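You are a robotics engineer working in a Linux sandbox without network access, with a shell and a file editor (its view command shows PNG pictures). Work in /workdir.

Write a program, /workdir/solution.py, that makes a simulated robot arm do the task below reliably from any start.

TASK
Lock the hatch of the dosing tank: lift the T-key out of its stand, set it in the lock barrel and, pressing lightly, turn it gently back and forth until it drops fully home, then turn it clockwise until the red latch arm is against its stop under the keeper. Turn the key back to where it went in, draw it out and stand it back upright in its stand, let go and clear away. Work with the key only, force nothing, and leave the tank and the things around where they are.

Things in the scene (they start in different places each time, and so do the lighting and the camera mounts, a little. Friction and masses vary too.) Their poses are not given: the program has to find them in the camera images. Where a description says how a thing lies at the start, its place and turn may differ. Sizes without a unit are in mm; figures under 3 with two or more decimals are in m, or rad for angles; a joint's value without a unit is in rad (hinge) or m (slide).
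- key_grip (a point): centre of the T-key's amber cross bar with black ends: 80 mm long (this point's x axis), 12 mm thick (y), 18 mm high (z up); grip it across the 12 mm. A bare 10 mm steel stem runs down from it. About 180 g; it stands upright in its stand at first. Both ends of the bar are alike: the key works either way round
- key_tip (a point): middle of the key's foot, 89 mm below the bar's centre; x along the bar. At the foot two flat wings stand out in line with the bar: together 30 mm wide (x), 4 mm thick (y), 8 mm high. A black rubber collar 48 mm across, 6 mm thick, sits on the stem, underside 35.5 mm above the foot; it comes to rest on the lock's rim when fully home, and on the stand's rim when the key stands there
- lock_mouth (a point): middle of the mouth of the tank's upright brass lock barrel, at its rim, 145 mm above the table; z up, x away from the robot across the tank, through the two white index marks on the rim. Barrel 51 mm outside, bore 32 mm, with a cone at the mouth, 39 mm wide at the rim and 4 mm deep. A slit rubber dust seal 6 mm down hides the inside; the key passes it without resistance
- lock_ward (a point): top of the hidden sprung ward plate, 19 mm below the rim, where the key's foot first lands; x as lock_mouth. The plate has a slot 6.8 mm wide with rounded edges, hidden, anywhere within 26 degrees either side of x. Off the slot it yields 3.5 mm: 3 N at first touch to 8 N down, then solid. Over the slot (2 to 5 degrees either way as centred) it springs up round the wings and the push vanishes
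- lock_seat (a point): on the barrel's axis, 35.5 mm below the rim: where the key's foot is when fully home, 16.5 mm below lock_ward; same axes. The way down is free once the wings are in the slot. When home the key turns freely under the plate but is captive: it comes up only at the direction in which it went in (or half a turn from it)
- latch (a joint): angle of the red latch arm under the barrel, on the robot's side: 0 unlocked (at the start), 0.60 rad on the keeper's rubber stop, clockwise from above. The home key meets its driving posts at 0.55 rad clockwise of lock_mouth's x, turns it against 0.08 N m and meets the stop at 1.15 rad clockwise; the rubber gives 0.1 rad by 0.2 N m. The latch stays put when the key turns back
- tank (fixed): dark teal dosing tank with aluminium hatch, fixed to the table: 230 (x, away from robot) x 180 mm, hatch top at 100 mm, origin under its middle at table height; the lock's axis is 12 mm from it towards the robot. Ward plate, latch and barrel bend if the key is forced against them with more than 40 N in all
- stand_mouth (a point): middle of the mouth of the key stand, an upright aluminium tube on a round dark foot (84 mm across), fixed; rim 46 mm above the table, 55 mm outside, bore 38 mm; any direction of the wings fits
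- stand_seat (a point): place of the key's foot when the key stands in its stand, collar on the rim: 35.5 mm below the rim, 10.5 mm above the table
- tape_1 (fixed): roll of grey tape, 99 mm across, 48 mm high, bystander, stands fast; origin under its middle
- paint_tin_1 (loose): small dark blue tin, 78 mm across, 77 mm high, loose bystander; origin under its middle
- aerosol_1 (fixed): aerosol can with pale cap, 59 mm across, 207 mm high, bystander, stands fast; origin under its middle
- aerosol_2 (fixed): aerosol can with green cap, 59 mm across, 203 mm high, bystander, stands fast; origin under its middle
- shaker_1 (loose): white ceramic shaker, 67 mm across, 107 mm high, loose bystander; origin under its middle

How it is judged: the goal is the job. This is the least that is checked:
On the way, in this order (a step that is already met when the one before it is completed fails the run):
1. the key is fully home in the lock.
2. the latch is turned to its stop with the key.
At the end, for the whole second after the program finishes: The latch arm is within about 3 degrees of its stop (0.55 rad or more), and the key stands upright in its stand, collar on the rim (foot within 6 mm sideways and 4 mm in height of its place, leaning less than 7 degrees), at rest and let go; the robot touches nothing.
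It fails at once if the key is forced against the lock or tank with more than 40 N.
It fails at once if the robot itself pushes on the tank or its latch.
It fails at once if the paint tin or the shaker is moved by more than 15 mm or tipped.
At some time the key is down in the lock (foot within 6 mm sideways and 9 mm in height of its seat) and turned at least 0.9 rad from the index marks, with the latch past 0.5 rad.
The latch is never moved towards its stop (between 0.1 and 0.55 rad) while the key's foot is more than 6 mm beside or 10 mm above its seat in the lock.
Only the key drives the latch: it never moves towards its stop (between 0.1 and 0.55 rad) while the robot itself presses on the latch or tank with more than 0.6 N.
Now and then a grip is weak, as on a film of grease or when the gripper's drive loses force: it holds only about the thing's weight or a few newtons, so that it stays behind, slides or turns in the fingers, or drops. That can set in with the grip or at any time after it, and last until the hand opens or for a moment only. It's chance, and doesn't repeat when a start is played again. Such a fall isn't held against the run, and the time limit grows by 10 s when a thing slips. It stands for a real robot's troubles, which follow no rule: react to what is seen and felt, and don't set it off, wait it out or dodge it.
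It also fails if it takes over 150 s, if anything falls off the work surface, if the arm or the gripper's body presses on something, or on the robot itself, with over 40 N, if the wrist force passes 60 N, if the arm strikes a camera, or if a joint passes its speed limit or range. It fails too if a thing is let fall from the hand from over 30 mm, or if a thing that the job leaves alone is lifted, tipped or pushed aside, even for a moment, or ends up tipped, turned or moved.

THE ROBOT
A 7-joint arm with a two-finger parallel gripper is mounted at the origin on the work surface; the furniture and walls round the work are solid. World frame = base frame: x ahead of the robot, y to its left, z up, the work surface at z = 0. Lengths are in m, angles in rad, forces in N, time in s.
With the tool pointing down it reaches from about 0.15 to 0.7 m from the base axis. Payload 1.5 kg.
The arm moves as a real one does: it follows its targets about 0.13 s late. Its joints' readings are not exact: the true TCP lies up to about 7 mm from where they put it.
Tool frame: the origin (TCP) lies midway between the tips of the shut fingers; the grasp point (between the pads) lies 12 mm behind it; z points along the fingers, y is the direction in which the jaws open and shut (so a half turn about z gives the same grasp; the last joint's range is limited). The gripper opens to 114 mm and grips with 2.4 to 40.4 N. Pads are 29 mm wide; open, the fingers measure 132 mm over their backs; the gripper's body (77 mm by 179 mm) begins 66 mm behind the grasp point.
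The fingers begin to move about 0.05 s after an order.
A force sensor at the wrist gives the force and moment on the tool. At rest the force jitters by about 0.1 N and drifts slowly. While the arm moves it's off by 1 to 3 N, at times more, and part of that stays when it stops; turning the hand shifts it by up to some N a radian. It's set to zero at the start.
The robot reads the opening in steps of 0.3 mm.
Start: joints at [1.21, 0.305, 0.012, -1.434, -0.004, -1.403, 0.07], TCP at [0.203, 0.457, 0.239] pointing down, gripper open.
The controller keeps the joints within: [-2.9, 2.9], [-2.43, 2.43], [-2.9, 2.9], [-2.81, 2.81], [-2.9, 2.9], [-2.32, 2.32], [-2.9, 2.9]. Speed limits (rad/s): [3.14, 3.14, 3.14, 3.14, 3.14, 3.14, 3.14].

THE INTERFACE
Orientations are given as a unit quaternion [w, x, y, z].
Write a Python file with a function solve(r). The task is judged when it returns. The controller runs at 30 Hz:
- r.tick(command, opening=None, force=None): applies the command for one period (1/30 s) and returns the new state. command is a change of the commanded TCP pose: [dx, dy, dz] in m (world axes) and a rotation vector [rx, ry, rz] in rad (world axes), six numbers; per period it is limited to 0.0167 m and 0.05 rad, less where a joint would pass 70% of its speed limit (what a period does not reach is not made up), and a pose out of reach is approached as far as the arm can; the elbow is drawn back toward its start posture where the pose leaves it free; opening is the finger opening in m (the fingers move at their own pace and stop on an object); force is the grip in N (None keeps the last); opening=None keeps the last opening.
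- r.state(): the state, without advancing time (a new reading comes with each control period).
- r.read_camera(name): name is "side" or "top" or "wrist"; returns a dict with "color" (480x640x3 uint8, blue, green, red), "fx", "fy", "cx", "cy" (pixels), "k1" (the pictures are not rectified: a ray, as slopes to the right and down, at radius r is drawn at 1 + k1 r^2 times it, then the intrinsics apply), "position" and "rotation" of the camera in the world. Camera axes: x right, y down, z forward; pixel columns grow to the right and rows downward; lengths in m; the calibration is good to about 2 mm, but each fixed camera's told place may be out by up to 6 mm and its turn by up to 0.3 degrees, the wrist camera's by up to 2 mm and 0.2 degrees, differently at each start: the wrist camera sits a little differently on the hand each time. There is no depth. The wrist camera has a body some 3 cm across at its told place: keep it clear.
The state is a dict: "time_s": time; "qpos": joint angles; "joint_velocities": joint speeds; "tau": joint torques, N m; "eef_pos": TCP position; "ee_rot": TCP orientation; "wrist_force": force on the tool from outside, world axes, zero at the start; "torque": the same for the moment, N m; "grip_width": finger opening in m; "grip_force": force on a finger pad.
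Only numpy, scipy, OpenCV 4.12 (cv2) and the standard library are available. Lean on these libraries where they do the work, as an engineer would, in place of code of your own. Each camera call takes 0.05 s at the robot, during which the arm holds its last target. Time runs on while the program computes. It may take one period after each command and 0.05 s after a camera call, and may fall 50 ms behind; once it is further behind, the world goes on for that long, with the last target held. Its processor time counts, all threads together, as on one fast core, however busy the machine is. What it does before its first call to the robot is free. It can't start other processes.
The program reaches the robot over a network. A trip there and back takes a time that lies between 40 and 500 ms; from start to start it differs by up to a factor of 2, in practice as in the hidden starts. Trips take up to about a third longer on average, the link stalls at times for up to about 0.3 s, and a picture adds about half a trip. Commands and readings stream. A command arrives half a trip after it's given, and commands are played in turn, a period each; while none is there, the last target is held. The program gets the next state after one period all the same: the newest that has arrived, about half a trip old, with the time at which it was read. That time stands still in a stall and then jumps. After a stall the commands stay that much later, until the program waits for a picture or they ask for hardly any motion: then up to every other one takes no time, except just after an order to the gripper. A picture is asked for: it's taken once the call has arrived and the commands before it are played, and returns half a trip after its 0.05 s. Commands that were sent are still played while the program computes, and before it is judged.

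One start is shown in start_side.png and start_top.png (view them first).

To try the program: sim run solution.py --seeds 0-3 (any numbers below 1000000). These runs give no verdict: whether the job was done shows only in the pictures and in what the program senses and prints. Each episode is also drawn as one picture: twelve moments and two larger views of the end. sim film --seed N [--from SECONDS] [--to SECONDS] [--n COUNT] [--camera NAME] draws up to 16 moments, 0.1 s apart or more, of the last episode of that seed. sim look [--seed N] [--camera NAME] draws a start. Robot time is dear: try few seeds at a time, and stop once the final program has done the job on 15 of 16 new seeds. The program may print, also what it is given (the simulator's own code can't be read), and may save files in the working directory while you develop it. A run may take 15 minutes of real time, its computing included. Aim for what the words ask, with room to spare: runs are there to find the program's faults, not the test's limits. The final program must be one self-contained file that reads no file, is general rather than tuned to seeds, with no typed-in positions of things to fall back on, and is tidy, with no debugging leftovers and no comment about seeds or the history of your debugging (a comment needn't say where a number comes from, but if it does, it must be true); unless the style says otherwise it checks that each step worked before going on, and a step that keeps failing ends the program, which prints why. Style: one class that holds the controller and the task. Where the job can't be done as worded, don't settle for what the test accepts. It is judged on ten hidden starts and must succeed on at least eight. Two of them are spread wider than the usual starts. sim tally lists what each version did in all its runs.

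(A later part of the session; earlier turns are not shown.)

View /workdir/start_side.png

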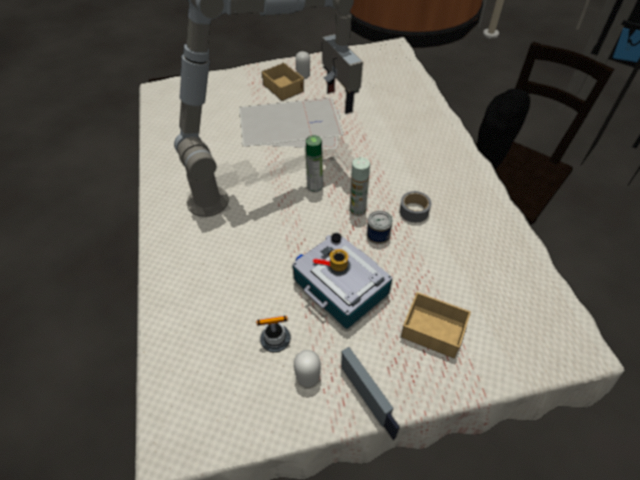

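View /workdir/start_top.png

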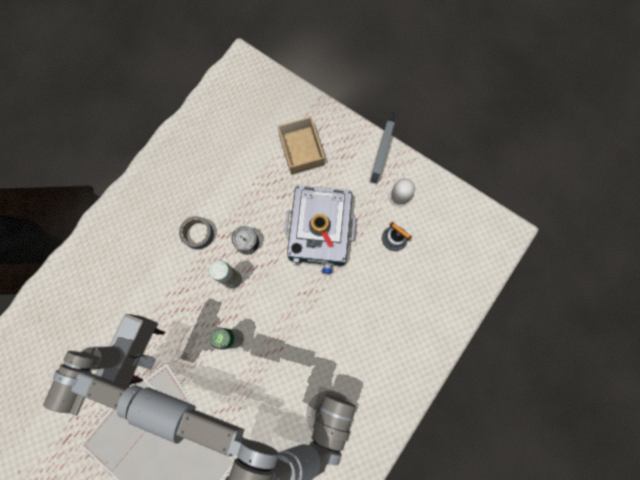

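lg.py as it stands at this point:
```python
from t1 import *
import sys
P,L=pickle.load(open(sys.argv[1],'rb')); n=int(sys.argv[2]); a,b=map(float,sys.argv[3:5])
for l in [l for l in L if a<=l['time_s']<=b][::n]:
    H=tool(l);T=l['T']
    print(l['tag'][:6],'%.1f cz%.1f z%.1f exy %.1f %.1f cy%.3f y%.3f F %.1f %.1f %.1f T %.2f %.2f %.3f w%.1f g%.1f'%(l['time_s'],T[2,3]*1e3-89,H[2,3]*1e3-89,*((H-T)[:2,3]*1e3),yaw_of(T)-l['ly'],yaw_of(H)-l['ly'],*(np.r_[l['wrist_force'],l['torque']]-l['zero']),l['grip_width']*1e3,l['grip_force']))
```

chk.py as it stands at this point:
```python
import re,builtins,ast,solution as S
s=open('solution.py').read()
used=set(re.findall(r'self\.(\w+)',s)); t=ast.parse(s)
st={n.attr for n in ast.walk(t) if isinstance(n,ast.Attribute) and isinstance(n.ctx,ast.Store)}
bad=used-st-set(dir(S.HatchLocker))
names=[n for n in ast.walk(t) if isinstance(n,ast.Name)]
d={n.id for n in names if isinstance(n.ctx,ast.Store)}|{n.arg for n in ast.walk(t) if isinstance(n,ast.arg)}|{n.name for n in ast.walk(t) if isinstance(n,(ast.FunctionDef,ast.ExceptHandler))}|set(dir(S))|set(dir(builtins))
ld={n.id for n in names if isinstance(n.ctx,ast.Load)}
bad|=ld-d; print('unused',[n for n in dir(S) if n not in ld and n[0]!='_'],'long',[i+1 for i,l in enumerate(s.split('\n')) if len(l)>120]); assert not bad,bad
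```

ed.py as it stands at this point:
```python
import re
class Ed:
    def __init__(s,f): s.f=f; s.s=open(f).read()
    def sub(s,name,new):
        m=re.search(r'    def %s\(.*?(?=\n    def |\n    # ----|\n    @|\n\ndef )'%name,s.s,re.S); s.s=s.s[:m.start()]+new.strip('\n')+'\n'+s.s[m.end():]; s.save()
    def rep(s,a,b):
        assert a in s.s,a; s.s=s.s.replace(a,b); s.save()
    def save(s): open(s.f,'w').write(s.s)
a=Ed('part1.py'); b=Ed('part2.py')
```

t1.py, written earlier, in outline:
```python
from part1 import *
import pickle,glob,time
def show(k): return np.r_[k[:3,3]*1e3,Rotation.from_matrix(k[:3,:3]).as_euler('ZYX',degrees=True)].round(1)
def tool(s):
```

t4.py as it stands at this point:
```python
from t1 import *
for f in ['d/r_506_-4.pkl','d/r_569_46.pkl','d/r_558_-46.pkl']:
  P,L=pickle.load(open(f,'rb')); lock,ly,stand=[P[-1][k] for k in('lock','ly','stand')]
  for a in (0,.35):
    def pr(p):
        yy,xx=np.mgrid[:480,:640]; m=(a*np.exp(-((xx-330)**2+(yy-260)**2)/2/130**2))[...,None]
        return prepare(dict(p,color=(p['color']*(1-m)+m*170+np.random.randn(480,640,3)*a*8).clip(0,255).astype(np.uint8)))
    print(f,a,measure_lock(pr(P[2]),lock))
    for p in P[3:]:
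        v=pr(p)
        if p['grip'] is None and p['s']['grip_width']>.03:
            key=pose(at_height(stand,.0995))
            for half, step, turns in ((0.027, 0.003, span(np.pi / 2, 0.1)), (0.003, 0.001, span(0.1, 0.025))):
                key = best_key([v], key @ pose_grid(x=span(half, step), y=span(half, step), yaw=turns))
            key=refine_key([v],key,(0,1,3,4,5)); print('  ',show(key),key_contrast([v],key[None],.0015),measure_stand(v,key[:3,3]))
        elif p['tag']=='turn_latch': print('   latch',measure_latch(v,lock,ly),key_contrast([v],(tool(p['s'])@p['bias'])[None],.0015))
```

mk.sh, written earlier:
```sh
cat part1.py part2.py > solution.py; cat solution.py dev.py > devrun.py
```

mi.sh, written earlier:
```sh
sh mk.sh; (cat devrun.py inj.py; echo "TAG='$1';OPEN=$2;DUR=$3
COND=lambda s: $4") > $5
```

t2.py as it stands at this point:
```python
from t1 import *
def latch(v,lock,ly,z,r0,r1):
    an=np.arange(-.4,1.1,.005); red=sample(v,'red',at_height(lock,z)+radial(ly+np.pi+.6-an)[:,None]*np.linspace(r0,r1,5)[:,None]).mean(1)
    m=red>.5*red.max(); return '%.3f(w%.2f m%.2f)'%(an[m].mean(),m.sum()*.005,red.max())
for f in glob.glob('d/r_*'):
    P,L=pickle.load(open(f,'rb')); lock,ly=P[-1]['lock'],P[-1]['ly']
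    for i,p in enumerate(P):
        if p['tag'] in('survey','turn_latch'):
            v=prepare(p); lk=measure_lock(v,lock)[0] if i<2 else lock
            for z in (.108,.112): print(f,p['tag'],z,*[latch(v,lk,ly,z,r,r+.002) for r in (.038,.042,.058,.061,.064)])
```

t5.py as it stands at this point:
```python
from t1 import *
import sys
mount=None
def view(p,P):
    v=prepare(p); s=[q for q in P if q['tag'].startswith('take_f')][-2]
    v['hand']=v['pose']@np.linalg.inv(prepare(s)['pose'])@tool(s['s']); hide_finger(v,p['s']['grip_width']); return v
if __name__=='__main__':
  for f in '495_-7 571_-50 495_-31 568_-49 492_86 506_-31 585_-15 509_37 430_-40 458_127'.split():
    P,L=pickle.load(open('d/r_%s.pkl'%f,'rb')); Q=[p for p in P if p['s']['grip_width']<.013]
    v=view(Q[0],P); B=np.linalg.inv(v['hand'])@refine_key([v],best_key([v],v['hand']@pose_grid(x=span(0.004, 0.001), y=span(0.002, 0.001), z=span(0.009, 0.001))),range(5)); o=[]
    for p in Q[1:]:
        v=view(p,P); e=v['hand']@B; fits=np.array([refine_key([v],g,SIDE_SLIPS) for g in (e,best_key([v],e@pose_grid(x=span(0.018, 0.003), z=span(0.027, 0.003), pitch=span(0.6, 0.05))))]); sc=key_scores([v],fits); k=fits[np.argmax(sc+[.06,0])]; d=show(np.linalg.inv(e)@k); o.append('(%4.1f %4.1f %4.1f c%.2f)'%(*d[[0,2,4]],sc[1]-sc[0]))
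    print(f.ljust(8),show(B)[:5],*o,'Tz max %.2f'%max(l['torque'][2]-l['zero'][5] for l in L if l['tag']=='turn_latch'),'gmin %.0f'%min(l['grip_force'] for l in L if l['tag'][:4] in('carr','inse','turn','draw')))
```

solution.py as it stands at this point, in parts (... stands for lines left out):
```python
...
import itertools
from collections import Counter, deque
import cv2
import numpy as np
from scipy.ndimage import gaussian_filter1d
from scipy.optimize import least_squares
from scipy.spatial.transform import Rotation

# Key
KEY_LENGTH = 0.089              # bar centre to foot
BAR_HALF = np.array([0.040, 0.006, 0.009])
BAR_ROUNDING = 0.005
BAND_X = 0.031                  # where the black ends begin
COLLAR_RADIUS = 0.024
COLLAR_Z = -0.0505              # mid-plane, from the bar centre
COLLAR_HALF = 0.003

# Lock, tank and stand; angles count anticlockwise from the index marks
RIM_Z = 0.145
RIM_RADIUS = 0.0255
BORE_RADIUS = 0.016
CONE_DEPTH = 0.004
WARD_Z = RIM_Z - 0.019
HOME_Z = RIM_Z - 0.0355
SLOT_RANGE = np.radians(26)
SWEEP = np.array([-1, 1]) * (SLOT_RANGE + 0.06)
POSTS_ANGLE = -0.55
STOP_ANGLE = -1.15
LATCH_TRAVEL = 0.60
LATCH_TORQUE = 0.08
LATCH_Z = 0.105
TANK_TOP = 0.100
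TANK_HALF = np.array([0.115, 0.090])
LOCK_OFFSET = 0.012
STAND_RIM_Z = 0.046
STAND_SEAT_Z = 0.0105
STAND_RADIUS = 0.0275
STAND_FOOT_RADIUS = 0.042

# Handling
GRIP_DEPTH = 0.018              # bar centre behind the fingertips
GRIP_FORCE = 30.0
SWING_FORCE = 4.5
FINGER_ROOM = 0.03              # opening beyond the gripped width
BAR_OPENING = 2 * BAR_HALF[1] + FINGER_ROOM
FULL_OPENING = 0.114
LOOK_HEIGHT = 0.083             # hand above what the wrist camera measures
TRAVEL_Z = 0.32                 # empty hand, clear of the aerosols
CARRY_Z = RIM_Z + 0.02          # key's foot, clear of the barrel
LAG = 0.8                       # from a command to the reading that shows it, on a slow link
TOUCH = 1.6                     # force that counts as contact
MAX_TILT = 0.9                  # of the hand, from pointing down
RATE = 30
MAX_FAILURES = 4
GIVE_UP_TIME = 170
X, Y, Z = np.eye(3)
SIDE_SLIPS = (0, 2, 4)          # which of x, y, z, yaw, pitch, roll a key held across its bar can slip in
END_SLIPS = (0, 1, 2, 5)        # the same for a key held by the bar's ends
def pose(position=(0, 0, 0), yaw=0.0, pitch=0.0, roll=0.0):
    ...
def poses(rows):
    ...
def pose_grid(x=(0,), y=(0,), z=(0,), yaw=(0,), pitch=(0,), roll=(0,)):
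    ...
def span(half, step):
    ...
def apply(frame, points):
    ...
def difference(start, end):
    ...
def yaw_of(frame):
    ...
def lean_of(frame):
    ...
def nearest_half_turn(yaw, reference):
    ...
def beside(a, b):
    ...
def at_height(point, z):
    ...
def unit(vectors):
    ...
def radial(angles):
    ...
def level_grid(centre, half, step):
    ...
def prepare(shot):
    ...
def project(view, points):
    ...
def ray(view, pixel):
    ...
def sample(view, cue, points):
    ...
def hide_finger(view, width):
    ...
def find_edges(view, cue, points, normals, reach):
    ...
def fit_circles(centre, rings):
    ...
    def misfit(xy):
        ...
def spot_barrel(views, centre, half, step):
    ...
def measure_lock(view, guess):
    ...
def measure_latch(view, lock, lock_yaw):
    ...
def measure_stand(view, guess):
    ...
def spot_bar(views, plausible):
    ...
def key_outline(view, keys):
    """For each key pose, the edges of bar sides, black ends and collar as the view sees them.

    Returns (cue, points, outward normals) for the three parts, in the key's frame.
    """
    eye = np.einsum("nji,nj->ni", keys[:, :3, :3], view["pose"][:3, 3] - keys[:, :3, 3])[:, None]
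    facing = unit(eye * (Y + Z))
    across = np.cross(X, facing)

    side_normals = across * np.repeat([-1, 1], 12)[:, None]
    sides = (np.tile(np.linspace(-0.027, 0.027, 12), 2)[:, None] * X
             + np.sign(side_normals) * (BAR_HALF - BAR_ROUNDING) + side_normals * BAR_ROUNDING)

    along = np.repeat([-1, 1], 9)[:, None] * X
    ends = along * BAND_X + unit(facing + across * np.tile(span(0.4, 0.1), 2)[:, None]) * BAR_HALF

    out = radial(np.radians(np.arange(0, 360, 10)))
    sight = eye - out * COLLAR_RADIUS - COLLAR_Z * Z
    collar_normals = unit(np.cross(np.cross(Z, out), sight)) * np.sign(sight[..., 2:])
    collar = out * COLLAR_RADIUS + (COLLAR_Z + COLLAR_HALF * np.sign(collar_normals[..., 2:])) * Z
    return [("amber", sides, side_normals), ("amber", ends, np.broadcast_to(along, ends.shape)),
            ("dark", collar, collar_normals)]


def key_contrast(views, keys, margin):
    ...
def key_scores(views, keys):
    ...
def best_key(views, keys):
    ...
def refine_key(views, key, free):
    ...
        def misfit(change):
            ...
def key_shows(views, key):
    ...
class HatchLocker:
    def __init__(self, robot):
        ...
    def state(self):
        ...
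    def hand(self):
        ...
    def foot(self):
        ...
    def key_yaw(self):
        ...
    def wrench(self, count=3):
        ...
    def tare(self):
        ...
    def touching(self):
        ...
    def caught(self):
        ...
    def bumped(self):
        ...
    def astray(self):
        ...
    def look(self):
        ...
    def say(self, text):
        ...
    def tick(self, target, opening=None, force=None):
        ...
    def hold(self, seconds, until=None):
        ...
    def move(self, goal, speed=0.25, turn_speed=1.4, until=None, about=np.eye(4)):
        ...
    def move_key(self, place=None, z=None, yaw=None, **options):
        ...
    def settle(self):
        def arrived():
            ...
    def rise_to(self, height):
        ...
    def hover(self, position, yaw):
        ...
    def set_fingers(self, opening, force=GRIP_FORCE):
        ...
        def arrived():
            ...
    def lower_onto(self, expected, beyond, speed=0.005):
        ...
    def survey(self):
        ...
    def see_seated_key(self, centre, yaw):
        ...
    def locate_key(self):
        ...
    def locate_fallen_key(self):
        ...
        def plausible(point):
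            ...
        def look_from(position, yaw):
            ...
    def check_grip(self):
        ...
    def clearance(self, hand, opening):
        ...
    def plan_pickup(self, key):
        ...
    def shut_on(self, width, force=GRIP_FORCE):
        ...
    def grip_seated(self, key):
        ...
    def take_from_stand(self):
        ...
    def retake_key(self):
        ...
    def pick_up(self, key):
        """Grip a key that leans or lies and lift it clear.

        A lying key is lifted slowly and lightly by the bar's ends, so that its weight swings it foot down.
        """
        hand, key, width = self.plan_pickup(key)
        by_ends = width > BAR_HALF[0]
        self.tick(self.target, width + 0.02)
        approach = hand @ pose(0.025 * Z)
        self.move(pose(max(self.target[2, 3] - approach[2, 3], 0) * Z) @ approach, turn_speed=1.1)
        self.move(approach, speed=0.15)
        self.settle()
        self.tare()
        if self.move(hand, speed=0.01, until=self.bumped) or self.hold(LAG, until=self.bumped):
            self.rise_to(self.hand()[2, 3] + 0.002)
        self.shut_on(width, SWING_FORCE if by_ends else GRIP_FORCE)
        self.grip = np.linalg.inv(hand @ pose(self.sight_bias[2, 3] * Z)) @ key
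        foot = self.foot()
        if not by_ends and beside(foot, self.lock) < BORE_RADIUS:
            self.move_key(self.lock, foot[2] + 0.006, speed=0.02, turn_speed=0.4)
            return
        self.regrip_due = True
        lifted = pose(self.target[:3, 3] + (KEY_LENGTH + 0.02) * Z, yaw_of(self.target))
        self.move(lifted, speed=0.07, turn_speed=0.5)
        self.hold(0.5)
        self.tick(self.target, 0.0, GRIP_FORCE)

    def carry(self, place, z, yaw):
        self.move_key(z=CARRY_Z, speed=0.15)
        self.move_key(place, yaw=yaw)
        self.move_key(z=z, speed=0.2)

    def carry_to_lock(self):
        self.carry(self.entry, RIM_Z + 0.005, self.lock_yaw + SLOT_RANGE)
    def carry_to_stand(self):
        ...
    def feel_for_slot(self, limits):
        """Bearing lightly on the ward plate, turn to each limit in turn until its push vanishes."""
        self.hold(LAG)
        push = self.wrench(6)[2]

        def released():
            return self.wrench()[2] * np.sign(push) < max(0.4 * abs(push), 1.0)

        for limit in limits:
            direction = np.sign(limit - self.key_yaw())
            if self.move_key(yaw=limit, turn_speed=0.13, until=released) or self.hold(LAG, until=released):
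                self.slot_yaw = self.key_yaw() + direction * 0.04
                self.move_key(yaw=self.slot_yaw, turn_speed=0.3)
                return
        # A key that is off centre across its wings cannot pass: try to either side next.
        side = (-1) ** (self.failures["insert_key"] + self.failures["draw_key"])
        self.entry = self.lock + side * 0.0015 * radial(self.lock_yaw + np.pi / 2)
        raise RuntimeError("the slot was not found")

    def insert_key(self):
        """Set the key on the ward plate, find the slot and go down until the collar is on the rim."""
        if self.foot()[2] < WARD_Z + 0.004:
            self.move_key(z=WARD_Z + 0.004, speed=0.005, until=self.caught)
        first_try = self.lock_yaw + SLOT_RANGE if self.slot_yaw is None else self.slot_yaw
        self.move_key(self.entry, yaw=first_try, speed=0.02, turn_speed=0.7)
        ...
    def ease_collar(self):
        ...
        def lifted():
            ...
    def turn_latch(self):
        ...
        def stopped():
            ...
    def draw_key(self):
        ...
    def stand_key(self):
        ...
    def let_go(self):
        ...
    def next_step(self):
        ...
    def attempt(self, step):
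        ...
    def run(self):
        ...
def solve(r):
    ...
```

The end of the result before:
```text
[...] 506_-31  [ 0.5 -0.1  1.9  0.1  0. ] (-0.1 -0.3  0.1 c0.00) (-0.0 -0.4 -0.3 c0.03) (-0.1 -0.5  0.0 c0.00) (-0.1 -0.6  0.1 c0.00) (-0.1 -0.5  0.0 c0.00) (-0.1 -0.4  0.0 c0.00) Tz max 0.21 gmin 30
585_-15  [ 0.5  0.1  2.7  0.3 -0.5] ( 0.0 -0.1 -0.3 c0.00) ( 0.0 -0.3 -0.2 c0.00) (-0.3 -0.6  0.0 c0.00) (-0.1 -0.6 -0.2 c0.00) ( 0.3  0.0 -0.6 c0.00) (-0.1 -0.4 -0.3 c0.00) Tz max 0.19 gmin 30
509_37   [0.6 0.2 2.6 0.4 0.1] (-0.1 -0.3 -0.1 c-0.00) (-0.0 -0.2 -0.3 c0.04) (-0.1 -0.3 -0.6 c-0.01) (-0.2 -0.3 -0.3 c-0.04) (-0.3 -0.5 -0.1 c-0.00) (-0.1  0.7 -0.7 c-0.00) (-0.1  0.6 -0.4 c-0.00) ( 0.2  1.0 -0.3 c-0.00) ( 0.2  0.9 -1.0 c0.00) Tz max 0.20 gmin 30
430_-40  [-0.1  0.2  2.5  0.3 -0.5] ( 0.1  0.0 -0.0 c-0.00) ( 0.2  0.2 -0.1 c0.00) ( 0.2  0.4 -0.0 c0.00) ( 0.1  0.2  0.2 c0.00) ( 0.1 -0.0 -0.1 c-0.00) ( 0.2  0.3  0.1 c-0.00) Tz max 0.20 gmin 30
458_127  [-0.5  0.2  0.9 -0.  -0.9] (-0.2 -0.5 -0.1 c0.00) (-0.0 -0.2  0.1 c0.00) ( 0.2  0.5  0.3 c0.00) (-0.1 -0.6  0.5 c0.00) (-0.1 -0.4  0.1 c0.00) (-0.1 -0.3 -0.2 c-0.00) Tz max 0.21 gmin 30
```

```bash
cd /workdir; sed -i 's/\[0.06, 0\]/[0.08, 0]/' part2.py
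sh mi.sh carry_to_lock .016 9 'beside(s.target[:3,3],s.stand)>.06' i1.py && sim run i1.py --seeds 8 | grep -v drawn
sh mi.sh insert_key .035 30 's.grip is not None and s.foot()[2]<.129' i2.py && sim run i2.py --seeds 12 | grep -v drawn
(cat devrun.py; cat <<'E'
def INJECT(s,opening,force):
    d=s.__dict__.setdefault('dn',set())
    if s.tag=='insert_key' and 1 not in d: d.add(1); s.say('DEV weak'); return 0.,2.4
    if s.tag=='turn_latch' and 2 not in d: d.add(2); s.slot_yaw+=.25; s.say('DEV weak, wrong slot'); return 0.,2.4
    return opening,force
E
) > i3.py; sim run i3.py --seeds 16 | grep -v drawn
```

```text
seed 8: ran (58.35 s, 1.09 s of it while the program computed)
  peaks (forces smoothed over 0.04 s; joint_speed as a share of its limit): {'wrist_N': 2.66, 'joint_speed': 0.44}
  printed:
     28.8 s  DEV inject
     29.4 s  carry_to_lock: the key is twisting the fingers apart
     29.5 s  DEV grip force 0.0 in carry_to_lock
     30.7 s  the key does not show clearly in the fingers
     30.9 s  carry_to_stand: the key has slipped out of the fingers
     30.9 s  DEV grip force 0.0 in retake_key
     44.5 s  DEV key [ 423.2 -180.2    9.3   12.7   -0.5 -100.4] off stand 188.8
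     52.2 s  DEV grip force 4.5 in retake_key
     56.5 s  carry_to_stand: the key sits too askew in the fingers to be held upright
     56.5 s  carry_to_stand: the key sits too askew in the fingers to be held upright
     56.5 s  carry_to_stand: the key sits too askew in the fingers to be held upright
     56.5 s  giving up: that step keeps failing
    d/r_601_1.pkl yaw 0.10 stand [ 0.4278 -0.3689  0.    ] shift [ 1.8811 -2.0025 -0.0268] bias [-0.1  0.1  2.1  0.4  0.  -0. ]
    survey@0 take_from_stand@13 carry_to_lock@26 carry_to_stand@31 retake_key@31 carry_to_stand@56 carry_to_stand@56 carry_to_stand@56
1 run
seed 12: ran (96.91 s, 1.55 s of it while the program computed)
  peaks (forces smoothed over 0.04 s; joint_speed as a share of its limit): {'wrist_N': 6.38, 'joint_speed': 0.55}
  printed:
     34.6 s  DEV inject
     35.1 s  DEV grip force 9.0 in insert_key
     35.2 s  insert_key: the key is twisting the fingers apart
     36.3 s  the key does not show clearly in the fingers
     37.3 s  DEV grip force 30.0 in insert_key
     52.6 s  key home, slot at -18 degrees
     56.6 s  DEV key [494.3 -32.5 198.5 -25.1   0.    0. ] off stand 212.9
     70.6 s  latch on its stop: seen at 0.60 rad, key turned 1.17 rad
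     94.0 s  DEV key [ 391.8 -218.4   99.5   62.5    0.     0. ] off stand 1.0
     95.1 s  the hatch is locked and the key is back in its stand
    d/r_495_-31.pkl yaw -0.14 stand [ 0.3923 -0.2193  0.    ] shift [ 1.0459 -1.809  -0.0167] bias [-0.5  0.3 -0.2  0.1 -0.6  0. ]
    survey@0 take_from_stand@12 carry_to_lock@25 insert_key@29 insert_key@36 let_go@54 retake_key@55 turn_latch@61 draw_key@71 carry_to_stand@80 stand_key@84 retake_key@92
1 run
seed 16: ran (127.82 s, 2.16 s of it while the program computed)
  peaks (forces smoothed over 0.04 s; joint_speed as a share of its limit): {'wrist_N': 16.25, 'joint_speed': 0.48}
  printed:
     21.6 s  DEV grip force 16.6 in take_from_stand
     21.7 s  DEV grip force 30.0 in take_from_stand
     22.6 s  the key has moved in the fingers by 3.8 mm and 0.1 degrees
     29.4 s  DEV key [ 376.7 -247.    99.5   10.5    0.     0. ] off stand 0.6
     36.3 s  DEV grip force 17.1 in carry_to_lock
     36.4 s  DEV grip force 30.0 in carry_to_lock
     40.8 s  the key has moved in the fingers by 5.9 mm and 0.4 degrees
     40.8 s  DEV weak
     41.3 s  DEV grip force 2.4 in insert_key
     57.5 s  key home, slot at -18 degrees
     58.7 s  DEV grip force 2.4 in let_go
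     61.3 s  DEV key [585.1 -15.5 198.5 -21.3   0.    0. ] off stand 312.0
     65.7 s  DEV weak, wrong slot
     66.2 s  DEV grip force 2.6 in turn_latch
     77.2 s  turn_latch: the key is twisting the fingers apart
     78.4 s  DEV grip force 2.5 in let_go
     82.0 s  DEV key [584.6 -16.1 198.5 -69.5   0.    0. ] off stand 311.2
     94.2 s  latch on its stop: seen at 0.60 rad, key turned 1.17 rad
    124.9 s  DEV key [ 376.9 -246.3   99.5    9.9    0.     0. ] off stand 1.2
    126.1 s  the hatch is locked and the key is back in its stand
    d/r_585_-15.pkl yaw -0.07 stand [ 0.3766 -0.2475  0.    ] shift [ 2.9246 -1.6967 -0.0355] bias [ 0.4  0.2  2.2  0.1 -0.   0. ]
    survey@0 take_from_stand@12 stand_key@23 retake_key@28 carry_to_lock@36 insert_key@41 let_go@59 retake_key@59 turn_latch@66 let_go@78 retake_key@79 turn_latch@87 draw_key@94 carry_to_stand@110 stand_key@114 retake_key@123
1 run
```

```bash
cd /workdir; python3 lg.py d/r_585_-15.pkl 3 20 23;  python3 lg.py d/r_585_-15.pkl 4 35.8 38.5; (cat devrun.py; cat <<'E'
def _run(s):
    s.survey(); s.grip_seated=lambda k:setattr(s,'k',k); s.take_from_stand()
    y=nearest_half_turn(s.stand_yaw+np.pi/2,-.4); k=pose(s.k[:3,3],y-np.pi/2); h=pose(k[:3,3]+.013*Z,y)
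    s.tick(s.target,.1); s.move(pose(.04*Z)@h); s.move(h,speed=.06); s.shut_on(.08,5.); s.grip=np.linalg.inv(h)@k
    s.move(pose(.12*Z)@h,speed=.12); s.move(s.target@pose(pitch=-.9),turn_speed=.8)
    f=5.
    for g in (5,3.5,2.9,2.4):
        while f>g+1e-6: f-=.05; s.tick(s.target,0.,f)
        s.hold(.5); s.check_grip(); print(g,'lean %.1f'%np.degrees(lean_of(s.hand()@s.grip)),_show(s.grip))
Dev.run=_run
E
) > x1.py; sim run x1.py --seeds 8,10,12 | grep -v drawn
```

```text
take_f 20.0 cz10.5 z10.0 exy -0.8 0.4 cy0.249 y0.249 F -0.4 0.1 0.0 T -0.07 0.01 -0.010 w11.7 g30.0
take_f 20.1 cz10.5 z10.0 exy -0.7 0.4 cy0.249 y0.249 F -0.5 0.1 -0.4 T -0.05 0.05 -0.003 w11.7 g30.0
take_f 20.9 cz10.8 z10.2 exy -0.1 0.4 cy0.249 y0.250 F -0.5 -0.1 -1.8 T -0.03 0.01 -0.005 w11.7 g30.0
take_f 21.0 cz12.5 z10.2 exy -0.3 0.4 cy0.249 y0.250 F -0.4 -0.2 -1.6 T -0.04 0.02 -0.010 w11.7 g30.0
take_f 21.1 cz15.0 z10.2 exy -0.5 0.6 cy0.249 y0.250 F -0.3 0.2 -1.9 T -0.03 0.01 -0.005 w11.7 g30.0
take_f 21.2 cz18.0 z10.2 exy -0.8 0.7 cy0.249 y0.249 F -0.4 -0.1 -1.9 T -0.04 0.02 -0.012 w11.7 g30.0
take_f 21.3 cz21.0 z10.2 exy -1.0 0.9 cy0.249 y0.249 F -0.4 -0.1 -2.0 T -0.03 0.02 0.002 w11.7 g30.0
take_f 21.4 cz23.5 z10.5 exy -1.4 0.9 cy0.249 y0.249 F -0.5 -0.2 -2.0 T -0.03 0.02 -0.018 w11.7 g30.0
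take_f 21.5 cz25.2 z11.2 exy -1.5 0.9 cy0.249 y0.249 F -0.7 0.1 -2.3 T -0.03 0.02 -0.009 w11.7 g30.0
take_f 21.6 cz25.5 z12.3 exy -1.5 1.0 cy0.249 y0.249 F -0.5 0.3 -2.5 T -0.03 -0.00 -0.013 w11.7 g16.6
take_f 21.7 cz25.5 z14.8 exy -1.3 0.9 cy0.249 y0.249 F -0.3 0.6 -1.4 T -0.02 -0.02 -0.019 w11.7 g30.0
take_f 21.8 cz25.5 z19.0 exy -0.8 0.6 cy0.249 y0.249 F -0.5 0.4 -2.0 T -0.03 0.01 -0.007 w11.7 g30.0
take_f 21.9 cz25.5 z21.8 exy -0.5 0.4 cy0.249 y0.249 F -0.8 0.3 -2.0 T -0.02 0.02 -0.014 w11.7 g30.0
stand_ 22.8 cz25.5 z25.4 exy -0.2 0.1 cy0.249 y0.250 F -0.6 0.1 -2.1 T -0.02 0.03 -0.015 w11.7 g30.0
stand_ 22.8 cz25.5 z25.4 exy -0.1 0.2 cy0.249 y0.250 F -0.6 0.3 -2.2 T -0.02 0.04 -0.016 w11.7 g30.0
stand_ 23.0 cz25.5 z25.4 exy -0.1 0.2 cy0.249 y0.250 F -0.9 0.0 -2.2 T -0.02 0.03 -0.010 w11.7 g30.0
carry_ 35.8 cz28.4 z25.3 exy -0.1 0.4 cy0.252 y0.253 F 0.1 -0.0 0.2 T -0.01 0.02 -0.013 w11.7 g30.0
carry_ 36.0 cz36.2 z25.3 exy -0.1 0.4 cy0.252 y0.253 F -0.0 -0.4 0.3 T 0.01 0.00 -0.016 w11.7 g30.0
carry_ 36.1 cz48.1 z25.3 exy -0.1 0.4 cy0.252 y0.253 F 0.0 0.0 0.2 T -0.01 0.01 -0.013 w11.7 g30.0
carry_ 36.2 cz63.0 z25.6 exy -0.2 0.4 cy0.252 y0.253 F -0.1 -0.1 -0.1 T -0.02 0.00 0.003 w11.7 g30.0
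carry_ 36.4 cz79.8 z28.7 exy -0.1 0.3 cy0.252 y0.253 F 0.3 -0.2 0.2 T -0.00 0.01 0.008 w12.1 g13.0
carry_ 36.5 cz97.5 z35.6 exy -0.3 0.3 cy0.252 y0.253 F 0.2 0.0 -0.0 T 0.00 -0.01 0.002 w11.7 g30.0
carry_ 36.6 cz115.0 z47.2 exy -0.2 0.2 cy0.252 y0.253 F -0.2 0.7 -0.7 T -0.01 0.01 0.002 w11.7 g30.0
carry_ 36.7 cz131.4 z57.8 exy -0.3 0.1 cy0.252 y0.253 F -0.1 -0.1 0.1 T 0.02 -0.01 -0.003 w11.7 g30.0
carry_ 36.9 cz145.7 z76.1 exy -0.5 -0.3 cy0.252 y0.252 F -0.1 0.5 -0.7 T 0.01 0.00 0.001 w11.7 g30.0
carry_ 37.0 cz156.6 z94.7 exy -0.9 -0.7 cy0.252 y0.250 F -0.4 0.1 -0.2 T 0.00 0.01 -0.003 w11.7 g30.0
carry_ 37.1 cz163.4 z110.1 exy -0.9 -0.7 cy0.252 y0.250 F 0.4 0.4 0.5 T 0.01 0.01 0.009 w11.7 g30.0
carry_ 37.3 cz165.0 z129.8 exy -1.1 -0.9 cy0.252 y0.250 F 0.1 0.1 -0.2 T 0.01 0.01 -0.002 w11.7 g30.0
carry_ 37.4 cz165.0 z143.3 exy -4.8 -5.0 cy0.256 y0.251 F -0.0 0.2 0.2 T -0.01 -0.00 -0.005 w11.7 g30.0
carry_ 37.5 cz165.0 z152.8 exy -12.8 -13.9 cy0.264 y0.252 F 0.2 0.1 0.5 T -0.01 -0.01 0.008 w11.7 g30.0
carry_ 37.7 cz165.0 z162.1 exy -24.7 -27.1 cy0.276 y0.253 F 0.2 0.1 0.7 T -0.00 -0.00 -0.000 w11.7 g30.0
carry_ 37.7 cz165.0 z162.4 exy -39.9 -44.0 cy0.291 y0.253 F 0.0 0.5 0.8 T -0.02 0.00 0.003 w11.7 g30.0
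carry_ 37.9 cz165.0 z165.0 exy -55.2 -60.9 cy0.307 y0.253 F -0.3 -0.6 -0.1 T -0.06 0.03 0.010 w11.7 g30.0
carry_ 38.1 cz165.0 z166.0 exy -67.2 -73.7 cy0.326 y0.265 F 0.7 0.7 0.5 T -0.02 0.02 0.002 w11.7 g30.0
carry_ 38.2 cz165.0 z166.6 exy -85.6 -94.3 cy0.346 y0.261 F -0.6 0.2 0.0 T 0.05 0.02 -0.031 w11.7 g30.0
carry_ 38.3 cz165.0 z166.4 exy -99.2 -108.4 cy0.365 y0.265 F -1.7 -0.7 0.5 T -0.14 0.16 0.020 w11.7 g30.0
carry_ 38.5 cz165.0 z165.4 exy -101.5 -112.5 cy0.385 y0.284 F -0.3 0.9 -0.3 T 0.05 -0.03 -0.006 w11.7 g30.0
seed 8: ran (35.27 s, 0.77 s of it while the program computed)
  peaks (forces smoothed over 0.04 s; joint_speed as a share of its limit): {'wrist_N': 2.4, 'joint_speed': 0.41}
  printed:
     20.9 s  DEV grip force 5.0 in 
    5 lean 51.5 [  0.  -0. -13. -90.   0.   0.]
    3.5 lean 51.6 [  0.  -0. -13. -90.   0.   0.]
    2.9 lean 51.6 [  0.  -0. -13. -90.   0.   0.]
     33.6 s  the key has moved in the fingers by 2.4 mm and 23.2 degrees
    2.4 lean 28.3 [ -1.7   0.1 -11.4 -90.    0.  -23.2]
    d/r_601_1.pkl yaw 0.10 stand [ 0.4278 -0.3689  0.    ] shift [ 1.9045 -1.9884 -0.027 ] bias [0. 0. 0. 0. 0. 0.]
seed 10: ran (32.61 s, 0.75 s of it while the program computed)
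  peaks (forces smoothed over 0.04 s; joint_speed as a share of its limit): {'wrist_N': 3.09, 'joint_speed': 0.59}
  printed:
     19.4 s  DEV grip force 5.0 in 
    5 lean 51.6 [  0.  -0. -13. -90.   0.   0.]
     27.1 s  the key has moved in the fingers by 0.8 mm and 4.5 degrees
    3.5 lean 47.1 [ -0.8   0.  -13.2 -90.    0.   -4.5]
     29.1 s  the key has moved in the fingers by 5.1 mm and 24.4 degrees
    2.9 lean 22.7 [ -5.5  -0.2 -15.4 -90.   -0.  -28.9]
    2.4 lean 22.7 [ -5.5  -0.2 -15.4 -90.   -0.  -28.9]
    d/r_495_-7.pkl yaw -0.15 stand [ 0.4105 -0.2059  0.    ] shift [ 1.936  -2.8106 -0.0272] bias [0. 0. 0. 0. 0. 0.]
seed 12: ran (33.12 s, 0.74 s of it while the program computed)
  peaks (forces smoothed over 0.04 s; joint_speed as a share of its limit): {'wrist_N': 3.02, 'joint_speed': 0.55}
  printed:
     19.3 s  DEV grip force 5.0 in 
     24.5 s  the key has moved in the fingers by 2.9 mm and 0.1 degrees
    5 lean 51.4 [  0.2  -0.1 -10.1 -90.    0.   -0.1]
     27.2 s  the key has moved in the fingers by 1.0 mm and 17.5 degrees
    3.5 lean 34.0 [ -0.8  -0.2 -10.4 -90.    0.  -17.6]
    2.9 lean 34.0 [ -0.8  -0.2 -10.4 -90.    0.  -17.6]
     31.5 s  the key has moved in the fingers by 1.2 mm and 14.1 degrees
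    2.4 lean 19.9 [ -1.9  -0.3 -10.7 -90.   -0.  -31.7]
    d/r_495_-31.pkl yaw -0.14 stand [ 0.3923 -0.2193  0.    ] shift [ 1.0451 -1.82   -0.0165] bias [0. 0. 0. 0. 0. 0.]
3 run
```

```bash
cd /workdir; python3 - <<'E' && sh mk.sh && python3 chk.py && {
from ed import *
a.rep("SWING_FORCE = 4.5\n","SWING_FORCES = (4.5, 2.4)       # eased between these, a grip on the bar's ends lets the key pivot\n")
b.rep('''        """Grip a key that leans or lies and lift it clear.

        A lying key is lifted slowly and lightly by the bar's ends, so that its weight swings it foot down.
        """''','''        """Grip a key that leans or lies and lift it clear."""''')
b.rep("SWING_FORCE if by_ends","SWING_FORCES[0] if by_ends")
i=b.s.index("        if not by_ends and beside(foot"); j=b.s.index("\n    def carry(")
b.rep(b.s[i:j],'''        if by_ends:
            self.regrip_due = True
            self.swing_foot_down()
        elif beside(foot, self.lock) < BORE_RADIUS:
            self.move_key(self.lock, foot[2] + 0.006, speed=0.02, turn_speed=0.4)
        else:
            self.regrip_due = True
            self.move(pose(0.04 * key[:3, 2]) @ self.target, speed=0.05)

    def swing_foot_down(self):
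        """Lift a lying key by its bar's ends, easing the grip so that its weight turns it in line with the hand."""
        start, tilt = self.target, 0.5 * np.sign(self.grip[0, 2])
        for share in np.linspace(0, 1, 3 * RATE):
            force = np.interp(share, (0, 0.8), SWING_FORCES)
            self.tick(pose(share * (KEY_LENGTH + 0.005) * Z) @ start @ pose(pitch=tilt * share ** 2), 0.0, force)
        self.hold(0.3)
        self.tick(self.target, 0.0, GRIP_FORCE)
        self.rise_to(CARRY_Z + KEY_LENGTH)
''')
E
sh mi.sh carry_to_lock .016 9 'beside(s.target[:3,3],s.stand)>.06' i1.py; sim run i1.py --seeds 8 | grep -v -e drawn -e 'grip force'
sh mi.sh carry_to_lock .016 9 's.target[2,3]>.22' i2.py; sim run i2.py --seeds 10 | grep -v -e drawn -e 'grip force'
sh mi.sh carry_to_stand .016 9 'beside(s.target[:3,3],s.lock)>.03' i3.py; sim run i3.py --seeds 11 | grep -v -e drawn -e 'grip force'; }
```

```text
unused ['solve'] long []
seed 8: ran (166.12 s, 2.36 s of it while the program computed)
  peaks (forces smoothed over 0.04 s; joint_speed as a share of its limit): {'wrist_N': 7.33, 'joint_speed': 0.49}
  printed:
     28.8 s  DEV inject
     29.4 s  carry_to_lock: the key is twisting the fingers apart
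     30.7 s  the key does not show clearly in the fingers
     30.9 s  carry_to_stand: the key has slipped out of the fingers
     44.5 s  DEV key [ 423.5 -179.9    9.3   12.3   -0.3 -100.5] off stand 189.0
     57.8 s  the key has moved in the fingers by 4.9 mm and 107.0 degrees
     63.3 s  the key has moved in the fingers by 3.2 mm and 1.0 degrees
     74.9 s  DEV key [ 427.5 -368.4   99.5  -40.5    0.     0. ] off stand 0.6
     84.0 s  the key has moved in the fingers by 16.9 mm and 0.1 degrees
     91.9 s  DEV key [ 428.1 -368.8   99.5  -40.7    0.     0. ] off stand 0.4
    127.3 s  key home, slot at -20 degrees
    138.5 s  latch on its stop: seen at 0.60 rad, key turned 1.17 rad
    163.0 s  DEV key [ 427.6 -368.3   99.5   49.4    0.     0. ] off stand 0.7
    164.2 s  the hatch is locked and the key is back in its stand
    d/r_601_1.pkl yaw 0.10 stand [ 0.4278 -0.3689  0.    ] shift [ 1.8986 -1.9936 -0.0269] bias [-0.4  0.2  1.4  0.2 -0.6 -0. ]
    survey@0 take_from_stand@13 carry_to_lock@26 carry_to_stand@31 retake_key@31 carry_to_stand@58 stand_key@63 retake_key@73 stand_key@84 retake_key@88 carry_to_lock@101 insert_key@107 turn_latch@128 draw_key@139 carry_to_stand@147 stand_key@153 retake_key@161
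1 run
seed 10: ran (78.89 s, 2.04 s of it while the program computed)
  peaks (forces smoothed over 0.04 s; joint_speed as a share of its limit): {'wrist_N': 3.41, 'joint_speed': 0.58}
  printed:
     24.6 s  DEV inject
     25.1 s  carry_to_lock: the key is twisting the fingers apart
     25.5 s  check_grip: the key has slipped out of the fingers
     40.8 s  DEV key [ 548.6 -150.4    6.5  -42.5    2.9  -99.3] off stand 148.9
     40.8 s  retake_key: there is no room to grip the key where it lies
     53.2 s  DEV key [ 548.7 -150.9    7.3  -41.4    0.7  -99.1] off stand 148.8
     53.2 s  retake_key: there is no room to grip the key where it lies
     65.6 s  DEV key [ 548.9 -150.9    8.2  -42.1    0.6 -104.3] off stand 148.9
     65.6 s  retake_key: there is no room to grip the key where it lies
     77.0 s  DEV key [ 548.6 -150.6    6.8  -42.1    2.   -99.2] off stand 148.7
     77.0 s  retake_key: there is no room to grip the key where it lies
     77.0 s  giving up: that step keeps failing
    d/r_495_-7.pkl yaw -0.15 stand [ 0.4105 -0.2059  0.    ] shift [ 1.9379 -2.7977 -0.0274] bias [-0.8  0.2 -1.   0.4 -0.3  0. ]
    survey@0 take_from_stand@12 carry_to_lock@23 retake_key@25 retake_key@41 retake_key@53 retake_key@66
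1 run
seed 11: ran (121.39 s, 2.42 s of it while the program computed)
  peaks (forces smoothed over 0.04 s; joint_speed as a share of its limit): {'wrist_N': 6.1, 'joint_speed': 0.5}
  printed:
     46.0 s  key home, slot at -2 degrees
     57.3 s  latch on its stop: seen at 0.61 rad, key turned 1.17 rad
     67.5 s  DEV inject
     68.0 s  carry_to_stand: the key is twisting the fingers apart
     69.2 s  the key does not show clearly in the fingers
     69.3 s  carry_to_stand: the key has slipped out of the fingers
     81.9 s  DEV key [ 459.6 -160.2    7.2   -5.8    1.8 -101.2] off stand 143.7
     81.9 s  retake_key: there is no room to grip the key where it lies
     94.7 s  DEV key [ 459.5 -160.1    6.1   -6.6    2.5  -99.9] off stand 143.8
     94.7 s  retake_key: there is no room to grip the key where it lies
    107.7 s  DEV key [ 459.5 -160.5    5.6   -6.     1.3  -99.4] off stand 143.4
    107.7 s  retake_key: there is no room to grip the key where it lies
    119.5 s  DEV key [ 459.6 -160.1    6.8   -6.     1.1 -101.1] off stand 143.8
    119.5 s  retake_key: there is no room to grip the key where it lies
    119.5 s  giving up: that step keeps failing
    d/r_571_-50.pkl yaw -0.20 stand [ 0.4361 -0.302   0.    ] shift [ 2.6013 -0.5207 -0.0273] bias [-0.4  0.4  0.8  0.1  0.1  0. ]
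    survey@0 take_from_stand@13 carry_to_lock@25 insert_key@30 turn_latch@47 draw_key@57 carry_to_stand@66 carry_to_stand@69 retake_key@69 retake_key@82 retake_key@95 retake_key@108
1 run
```

```bash
cd /workdir; python3 - <<'E'
from t1 import *
P,L=pickle.load(open('d/r_495_-7.pkl','rb')); V=[prepare(p) for p in P[-2:]]
k=pose([.5486,-.1506,.0068],*np.radians([-42.1,2,-99.2]))
for r in (0,-.1,-.19,-.3): kk=refine_key(V,k@pose(roll=r),range(6)); print(show(kk),key_contrast(V,kk[None],.0015))
cv2.imwrite('v.png',np.hstack([overlay(v,k,4,110) for v in V]))
E
```

View /workdir/v.png

```text
[ 548.6 -150.6    6.7  -42.2    2.   -99.2] [[0.9287 0.9792 0.6769]]
[ 548.6 -150.7    6.7  -42.2    2.   -99.2] [[0.9283 0.9795 0.6765]]
[ 549.5 -151.1   11.1  -41.2    0.2 -110.2] [[0.9388 0.9821 0.6265]]
[ 549.3 -151.     9.4  -41.     2.2 -116.9] [[0.9439 0.9818 0.4326]]
```

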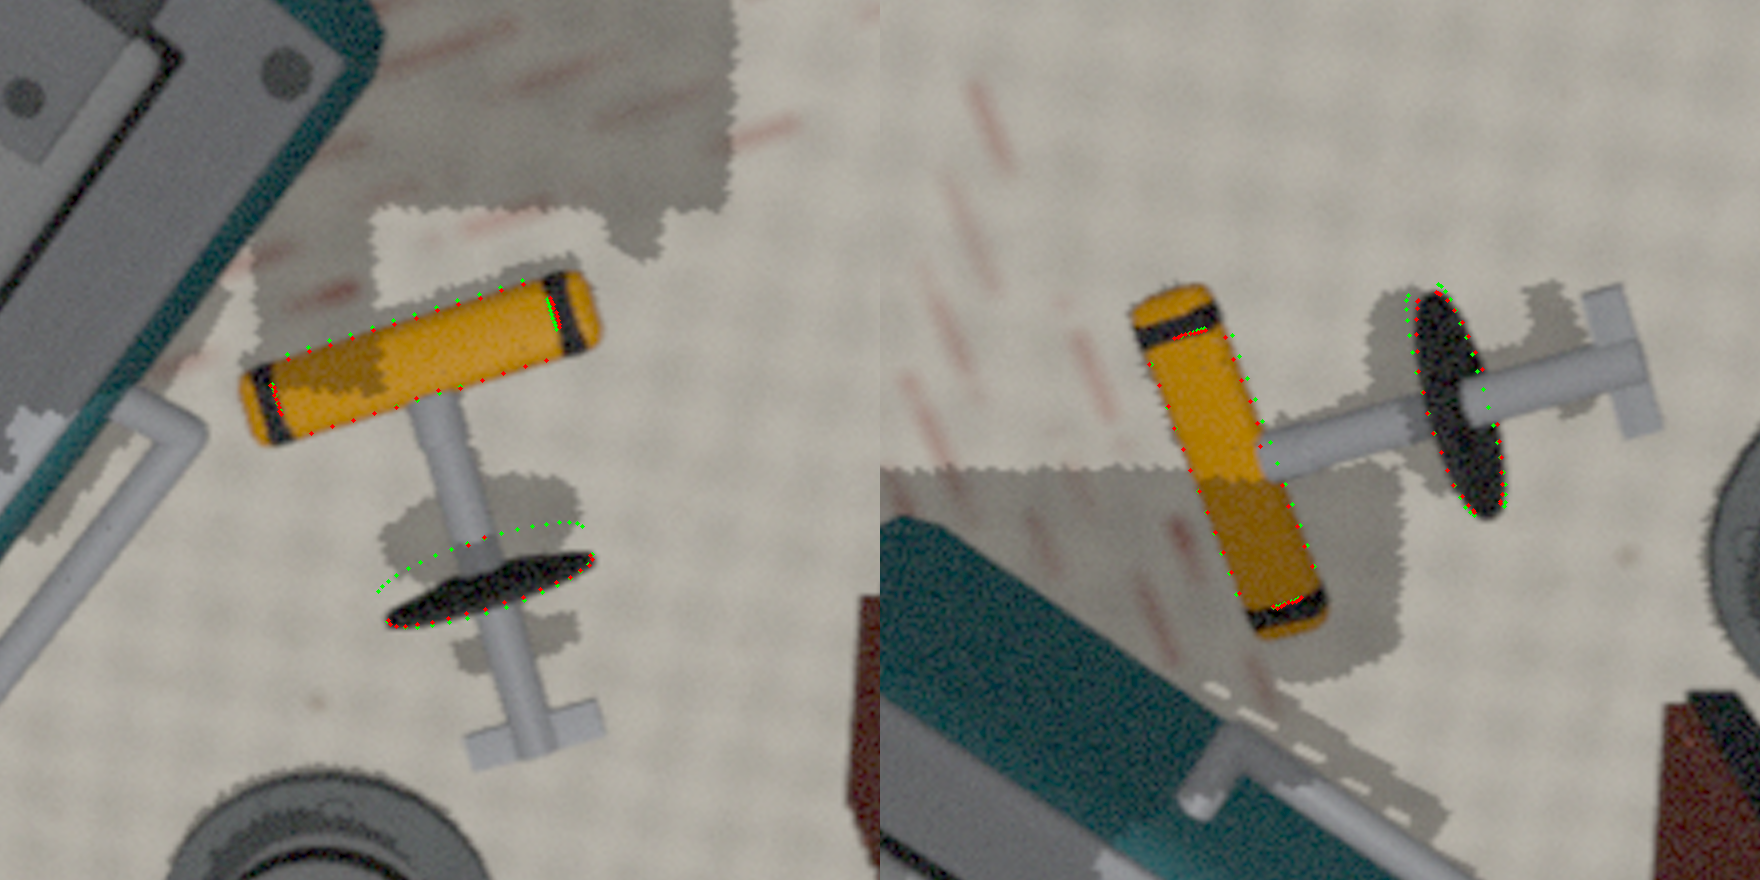

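```bash
cd /workdir; python3 - <<'E'
from ed import *
i=a.s.index("    out = radial(np.radians(np.arange(0, 360, 10)))"); j=a.s.index('    return [("amber", sides')
a.rep(a.s[i:j],'''    # The collar is lens-shaped: scaled to a sphere, its outline is the circle square to the line of sight.
    sight = unit((eye - COLLAR_Z * Z) / COLLAR_HALF)
    first = unit(np.cross(X, sight))
    turns = np.radians(np.arange(0, 360, 10))[:, None]
    circle = first * np.cos(turns) + np.cross(sight, first) * np.sin(turns)
''')
a.rep('("dark", collar, collar_normals)','("dark", COLLAR_Z * Z + circle * COLLAR_HALF, unit(circle / COLLAR_HALF))')
a.rep("COLLAR_RADIUS = 0.024\n",""); a.rep("COLLAR_HALF = 0.003","COLLAR_HALF = np.array([0.024, 0.024, 0.003])")
E
python3 - <<'E'
from t1 import *
for f in ('495_-7','571_-50'):
  P,L=pickle.load(open('d/r_%s.pkl'%f,'rb'))
  for n in (2,6,10):
    views=[prepare(p) for p in P[len(P)-n:][:2]]
    c=spot_bar(views,lambda p:p[2]<.05)
    bars = pose(c) @ pose_grid(yaw=span(np.pi / 2, 0.05), pitch=span(1.2, 0.06))
    key = bars[(key_contrast(views, bars, 0.003) @ [2, 1, 0]).argmax()]
    for _ in range(2): key = refine_key(views, best_key(views, key @ pose_grid(roll=span(np.pi, 0.04))), range(6))
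    print(show(key),key_contrast(views,key[None],.0015))
E
sed -i "s/'495_-7 571_-50 495_-31 568_-49 492_86 506_-31 585_-15/'568_-49 492_86 506_-31/" t5.py; python3 t5.py; python3 t4.py | grep -v latch
```

```text
[ 548.9 -151.8   11.   -41.8   -0.3 -104.6] [[0.882  0.9814 0.9464]]
[ 549.1 -151.4   11.5  -41.5   -0.7 -105.8] [[0.9225 0.9783 0.9591]]
[ 549.  -151.7   11.4  -41.5   -1.6 -105.2] [[0.8875 0.9833 0.9504]]
[ 460.1 -160.9    9.5   -5.9   -0.7 -104.8] [[0.8911 0.9748 0.915 ]]
[ 460.3 -161.2   10.1   -5.9   -0.3 -105. ] [[0.8205 0.9775 0.9644]]
[ 460.3 -161.1   10.2   -6.1    0.1 -104.9] [[0.8708 0.9749 0.9569]]
568_-49  [ 0.7  0.1  2.7 -0.2 -0.6] ( 0.0 -0.2 -0.4 c0.00) (-0.3 -0.5  0.0 c0.00) (-0.1 -0.3 -0.4 c0.00) (-0.1 -0.4 -0.2 c0.00) ( 0.0 -0.1 -0.3 c-0.00) ( 0.0 -0.2 -0.3 c0.00) Tz max 0.19 gmin 30
492_86   [ 0.4 -0.1  3.3 -0.1 -0.9] ( 0.1  0.2  0.0 c-0.00) ( 0.1  0.1 -0.2 c-0.00) (-0.1 -0.0 -0.2 c0.00) ( 0.0  0.1  0.2 c0.00) ( 0.1  0.1 -0.2 c-0.00) ( 0.1 -0.2 -0.1 c0.00) Tz max 0.21 gmin 30
506_-31  [ 1.3 -0.4  3.4  0.1 -0.4] (-0.1 -0.3 -0.0 c-0.00) (-0.0 -0.1 -0.1 c0.00) (-0.1 -0.4 -0.0 c0.00) (-0.1 -0.4  0.1 c0.00) (-0.0 -0.4 -0.0 c-0.00) (-0.2 -0.5  0.0 c0.00) Tz max 0.21 gmin 30
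509_37   [ 1.2 -0.   3.6  0.3 -0.5] (-0.1 -0.2 -0.1 c0.00) (-0.0 -0.1 -0.2 c-0.00) (-0.1 -0.2 -0.5 c0.00) (-0.2 -0.3 -0.3 c-0.01) (-0.4 -0.5 -0.2 c0.00) (-0.1  0.7 -0.7 c0.00) (-0.1  0.6 -0.4 c0.00) ( 0.2  1.0 -0.4 c-0.00) ( 0.2  1.0 -0.9 c-0.00) Tz max 0.20 gmin 30
430_-40  [ 0.6  0.1  3.4  0.1 -1.2] ( 0.1  0.3  0.1 c0.00) ( 0.1  0.2  0.1 c-0.03) ( 0.2  0.5  0.1 c0.00) ( 0.1  0.3  0.2 c0.00) ( 0.1  0.2  0.1 c-0.00) ( 0.1  0.1  0.1 c0.00) Tz max 0.20 gmin 30
458_127  [ 0.3 -0.1  2.3 -0.1 -1.5] (-0.1 -0.2 -0.1 c-0.00) (-0.0 -0.1  0.3 c0.00) ( 0.3  0.7  0.3 c0.00) (-0.0 -0.3  0.6 c-0.00) (-0.1 -0.3  0.1 c-0.00) ( 0.0 -0.0 -0.1 c-0.00) Tz max 0.21 gmin 30
d/r_506_-4.pkl 0 (array([ 0.5079, -0.0056,  0.145 ]), np.float64(-0.0916297857297023))
   [ 483.8 -403.8   99.5  -11.5   -0.8   -0.3] [[0.9481 0.9724 0.5754]] [ 0.4865 -0.4008  0.    ]
   [ 483.6 -403.8   99.5  -11.1   -0.8   -0.6] [[0.9689 0.9852 0.8541]] [ 0.4862 -0.4009  0.    ]
   [ 486.6 -400.8   99.5  -11.3   -1.    -0.3] [[0.9675 0.9802 0.8846]] [ 0.4863 -0.401   0.    ]
d/r_506_-4.pkl 0.35 (array([ 0.5078, -0.0055,  0.145 ]), np.float64(-0.08726646259971647))
   [ 483.8 -403.7   99.5  -11.5   -0.9   -0.6] [[0.5593 0.7062 0.3111]] [ 0.4866 -0.4009  0.    ]
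   [ 483.5 -403.8   99.5  -11.3   -1.2   -0.6] [[0.6355 0.765  0.525 ]] [ 0.4864 -0.401   0.    ]
   [ 486.6 -400.7   99.5  -11.3   -1.3   -0.4] [[0.642  0.7651 0.579 ]] [ 0.4864 -0.4011  0.    ]
d/r_569_46.pkl 0 (array([0.5715, 0.0479, 0.145 ]), np.float64(-0.1090830782496456))
   [ 457.7 -251.5   99.5   31.1   -0.6   -0.3] [[0.9398 0.9502 0.6062]] [ 0.4589 -0.2519  0.    ]
   [ 457.6 -251.4   99.5   31.8   -0.4   -0.7] [[0.943  0.9558 0.8712]] [ 0.4588 -0.252   0.    ]
   [ 459.4 -251.6   99.5   31.3   -0.6   -0.7] [[0.9446 0.9641 0.8807]] [ 0.4588 -0.252   0.    ]
d/r_569_46.pkl 0.35 (array([0.5715, 0.0479, 0.145 ]), np.float64(-0.1090830782496456))
   [ 457.6 -251.4   99.5   31.2   -0.7   -0.8] [[0.3966 0.5092 0.3516]] [ 0.4589 -0.252   0.    ]
   [ 457.6 -251.4   99.5   31.3   -0.9   -0.8] [[0.4366 0.4956 0.4978]] [ 0.4589 -0.2519  0.    ]
   [ 459.3 -251.6   99.5   31.1   -0.9   -0.8] [[0.4509 0.5558 0.4791]] [ 0.459  -0.2519  0.    ]
d/r_558_-46.pkl 0 (array([ 0.5598, -0.0445,  0.145 ]), np.float64(0.030543261909900768))
   [ 489.3 -307.3   99.5   68.9    0.3   -0.6] [[0.9649 0.9532 0.6072]] [ 0.4903 -0.3078  0.    ]
   [ 489.1 -307.6   99.5   68.8   -0.2   -0.8] [[0.963  0.959  0.8734]] [ 0.4903 -0.3081  0.    ]
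   [ 489.8 -307.7   99.5   69.2   -0.3   -0.9] [[0.961  0.9637 0.868 ]] [ 0.4903 -0.3082  0.    ]
d/r_558_-46.pkl 0.35 (array([ 0.5598, -0.0445,  0.145 ]), np.float64(0.03490658503988659))
   [ 489.2 -307.3   99.5   68.8    0.3   -1. ] [[0.5151 0.5694 0.3306]] [ 0.4904 -0.308   0.    ]
   [ 489.1 -307.6   99.5   68.5   -0.2   -0.8] [[0.5409 0.5775 0.4541]] [ 0.4904 -0.3079  0.    ]
   [ 489.8 -307.8   99.5   69.    -0.5   -0.8] [[0.5207 0.5493 0.44  ]] [ 0.4904 -0.308   0.    ]
```

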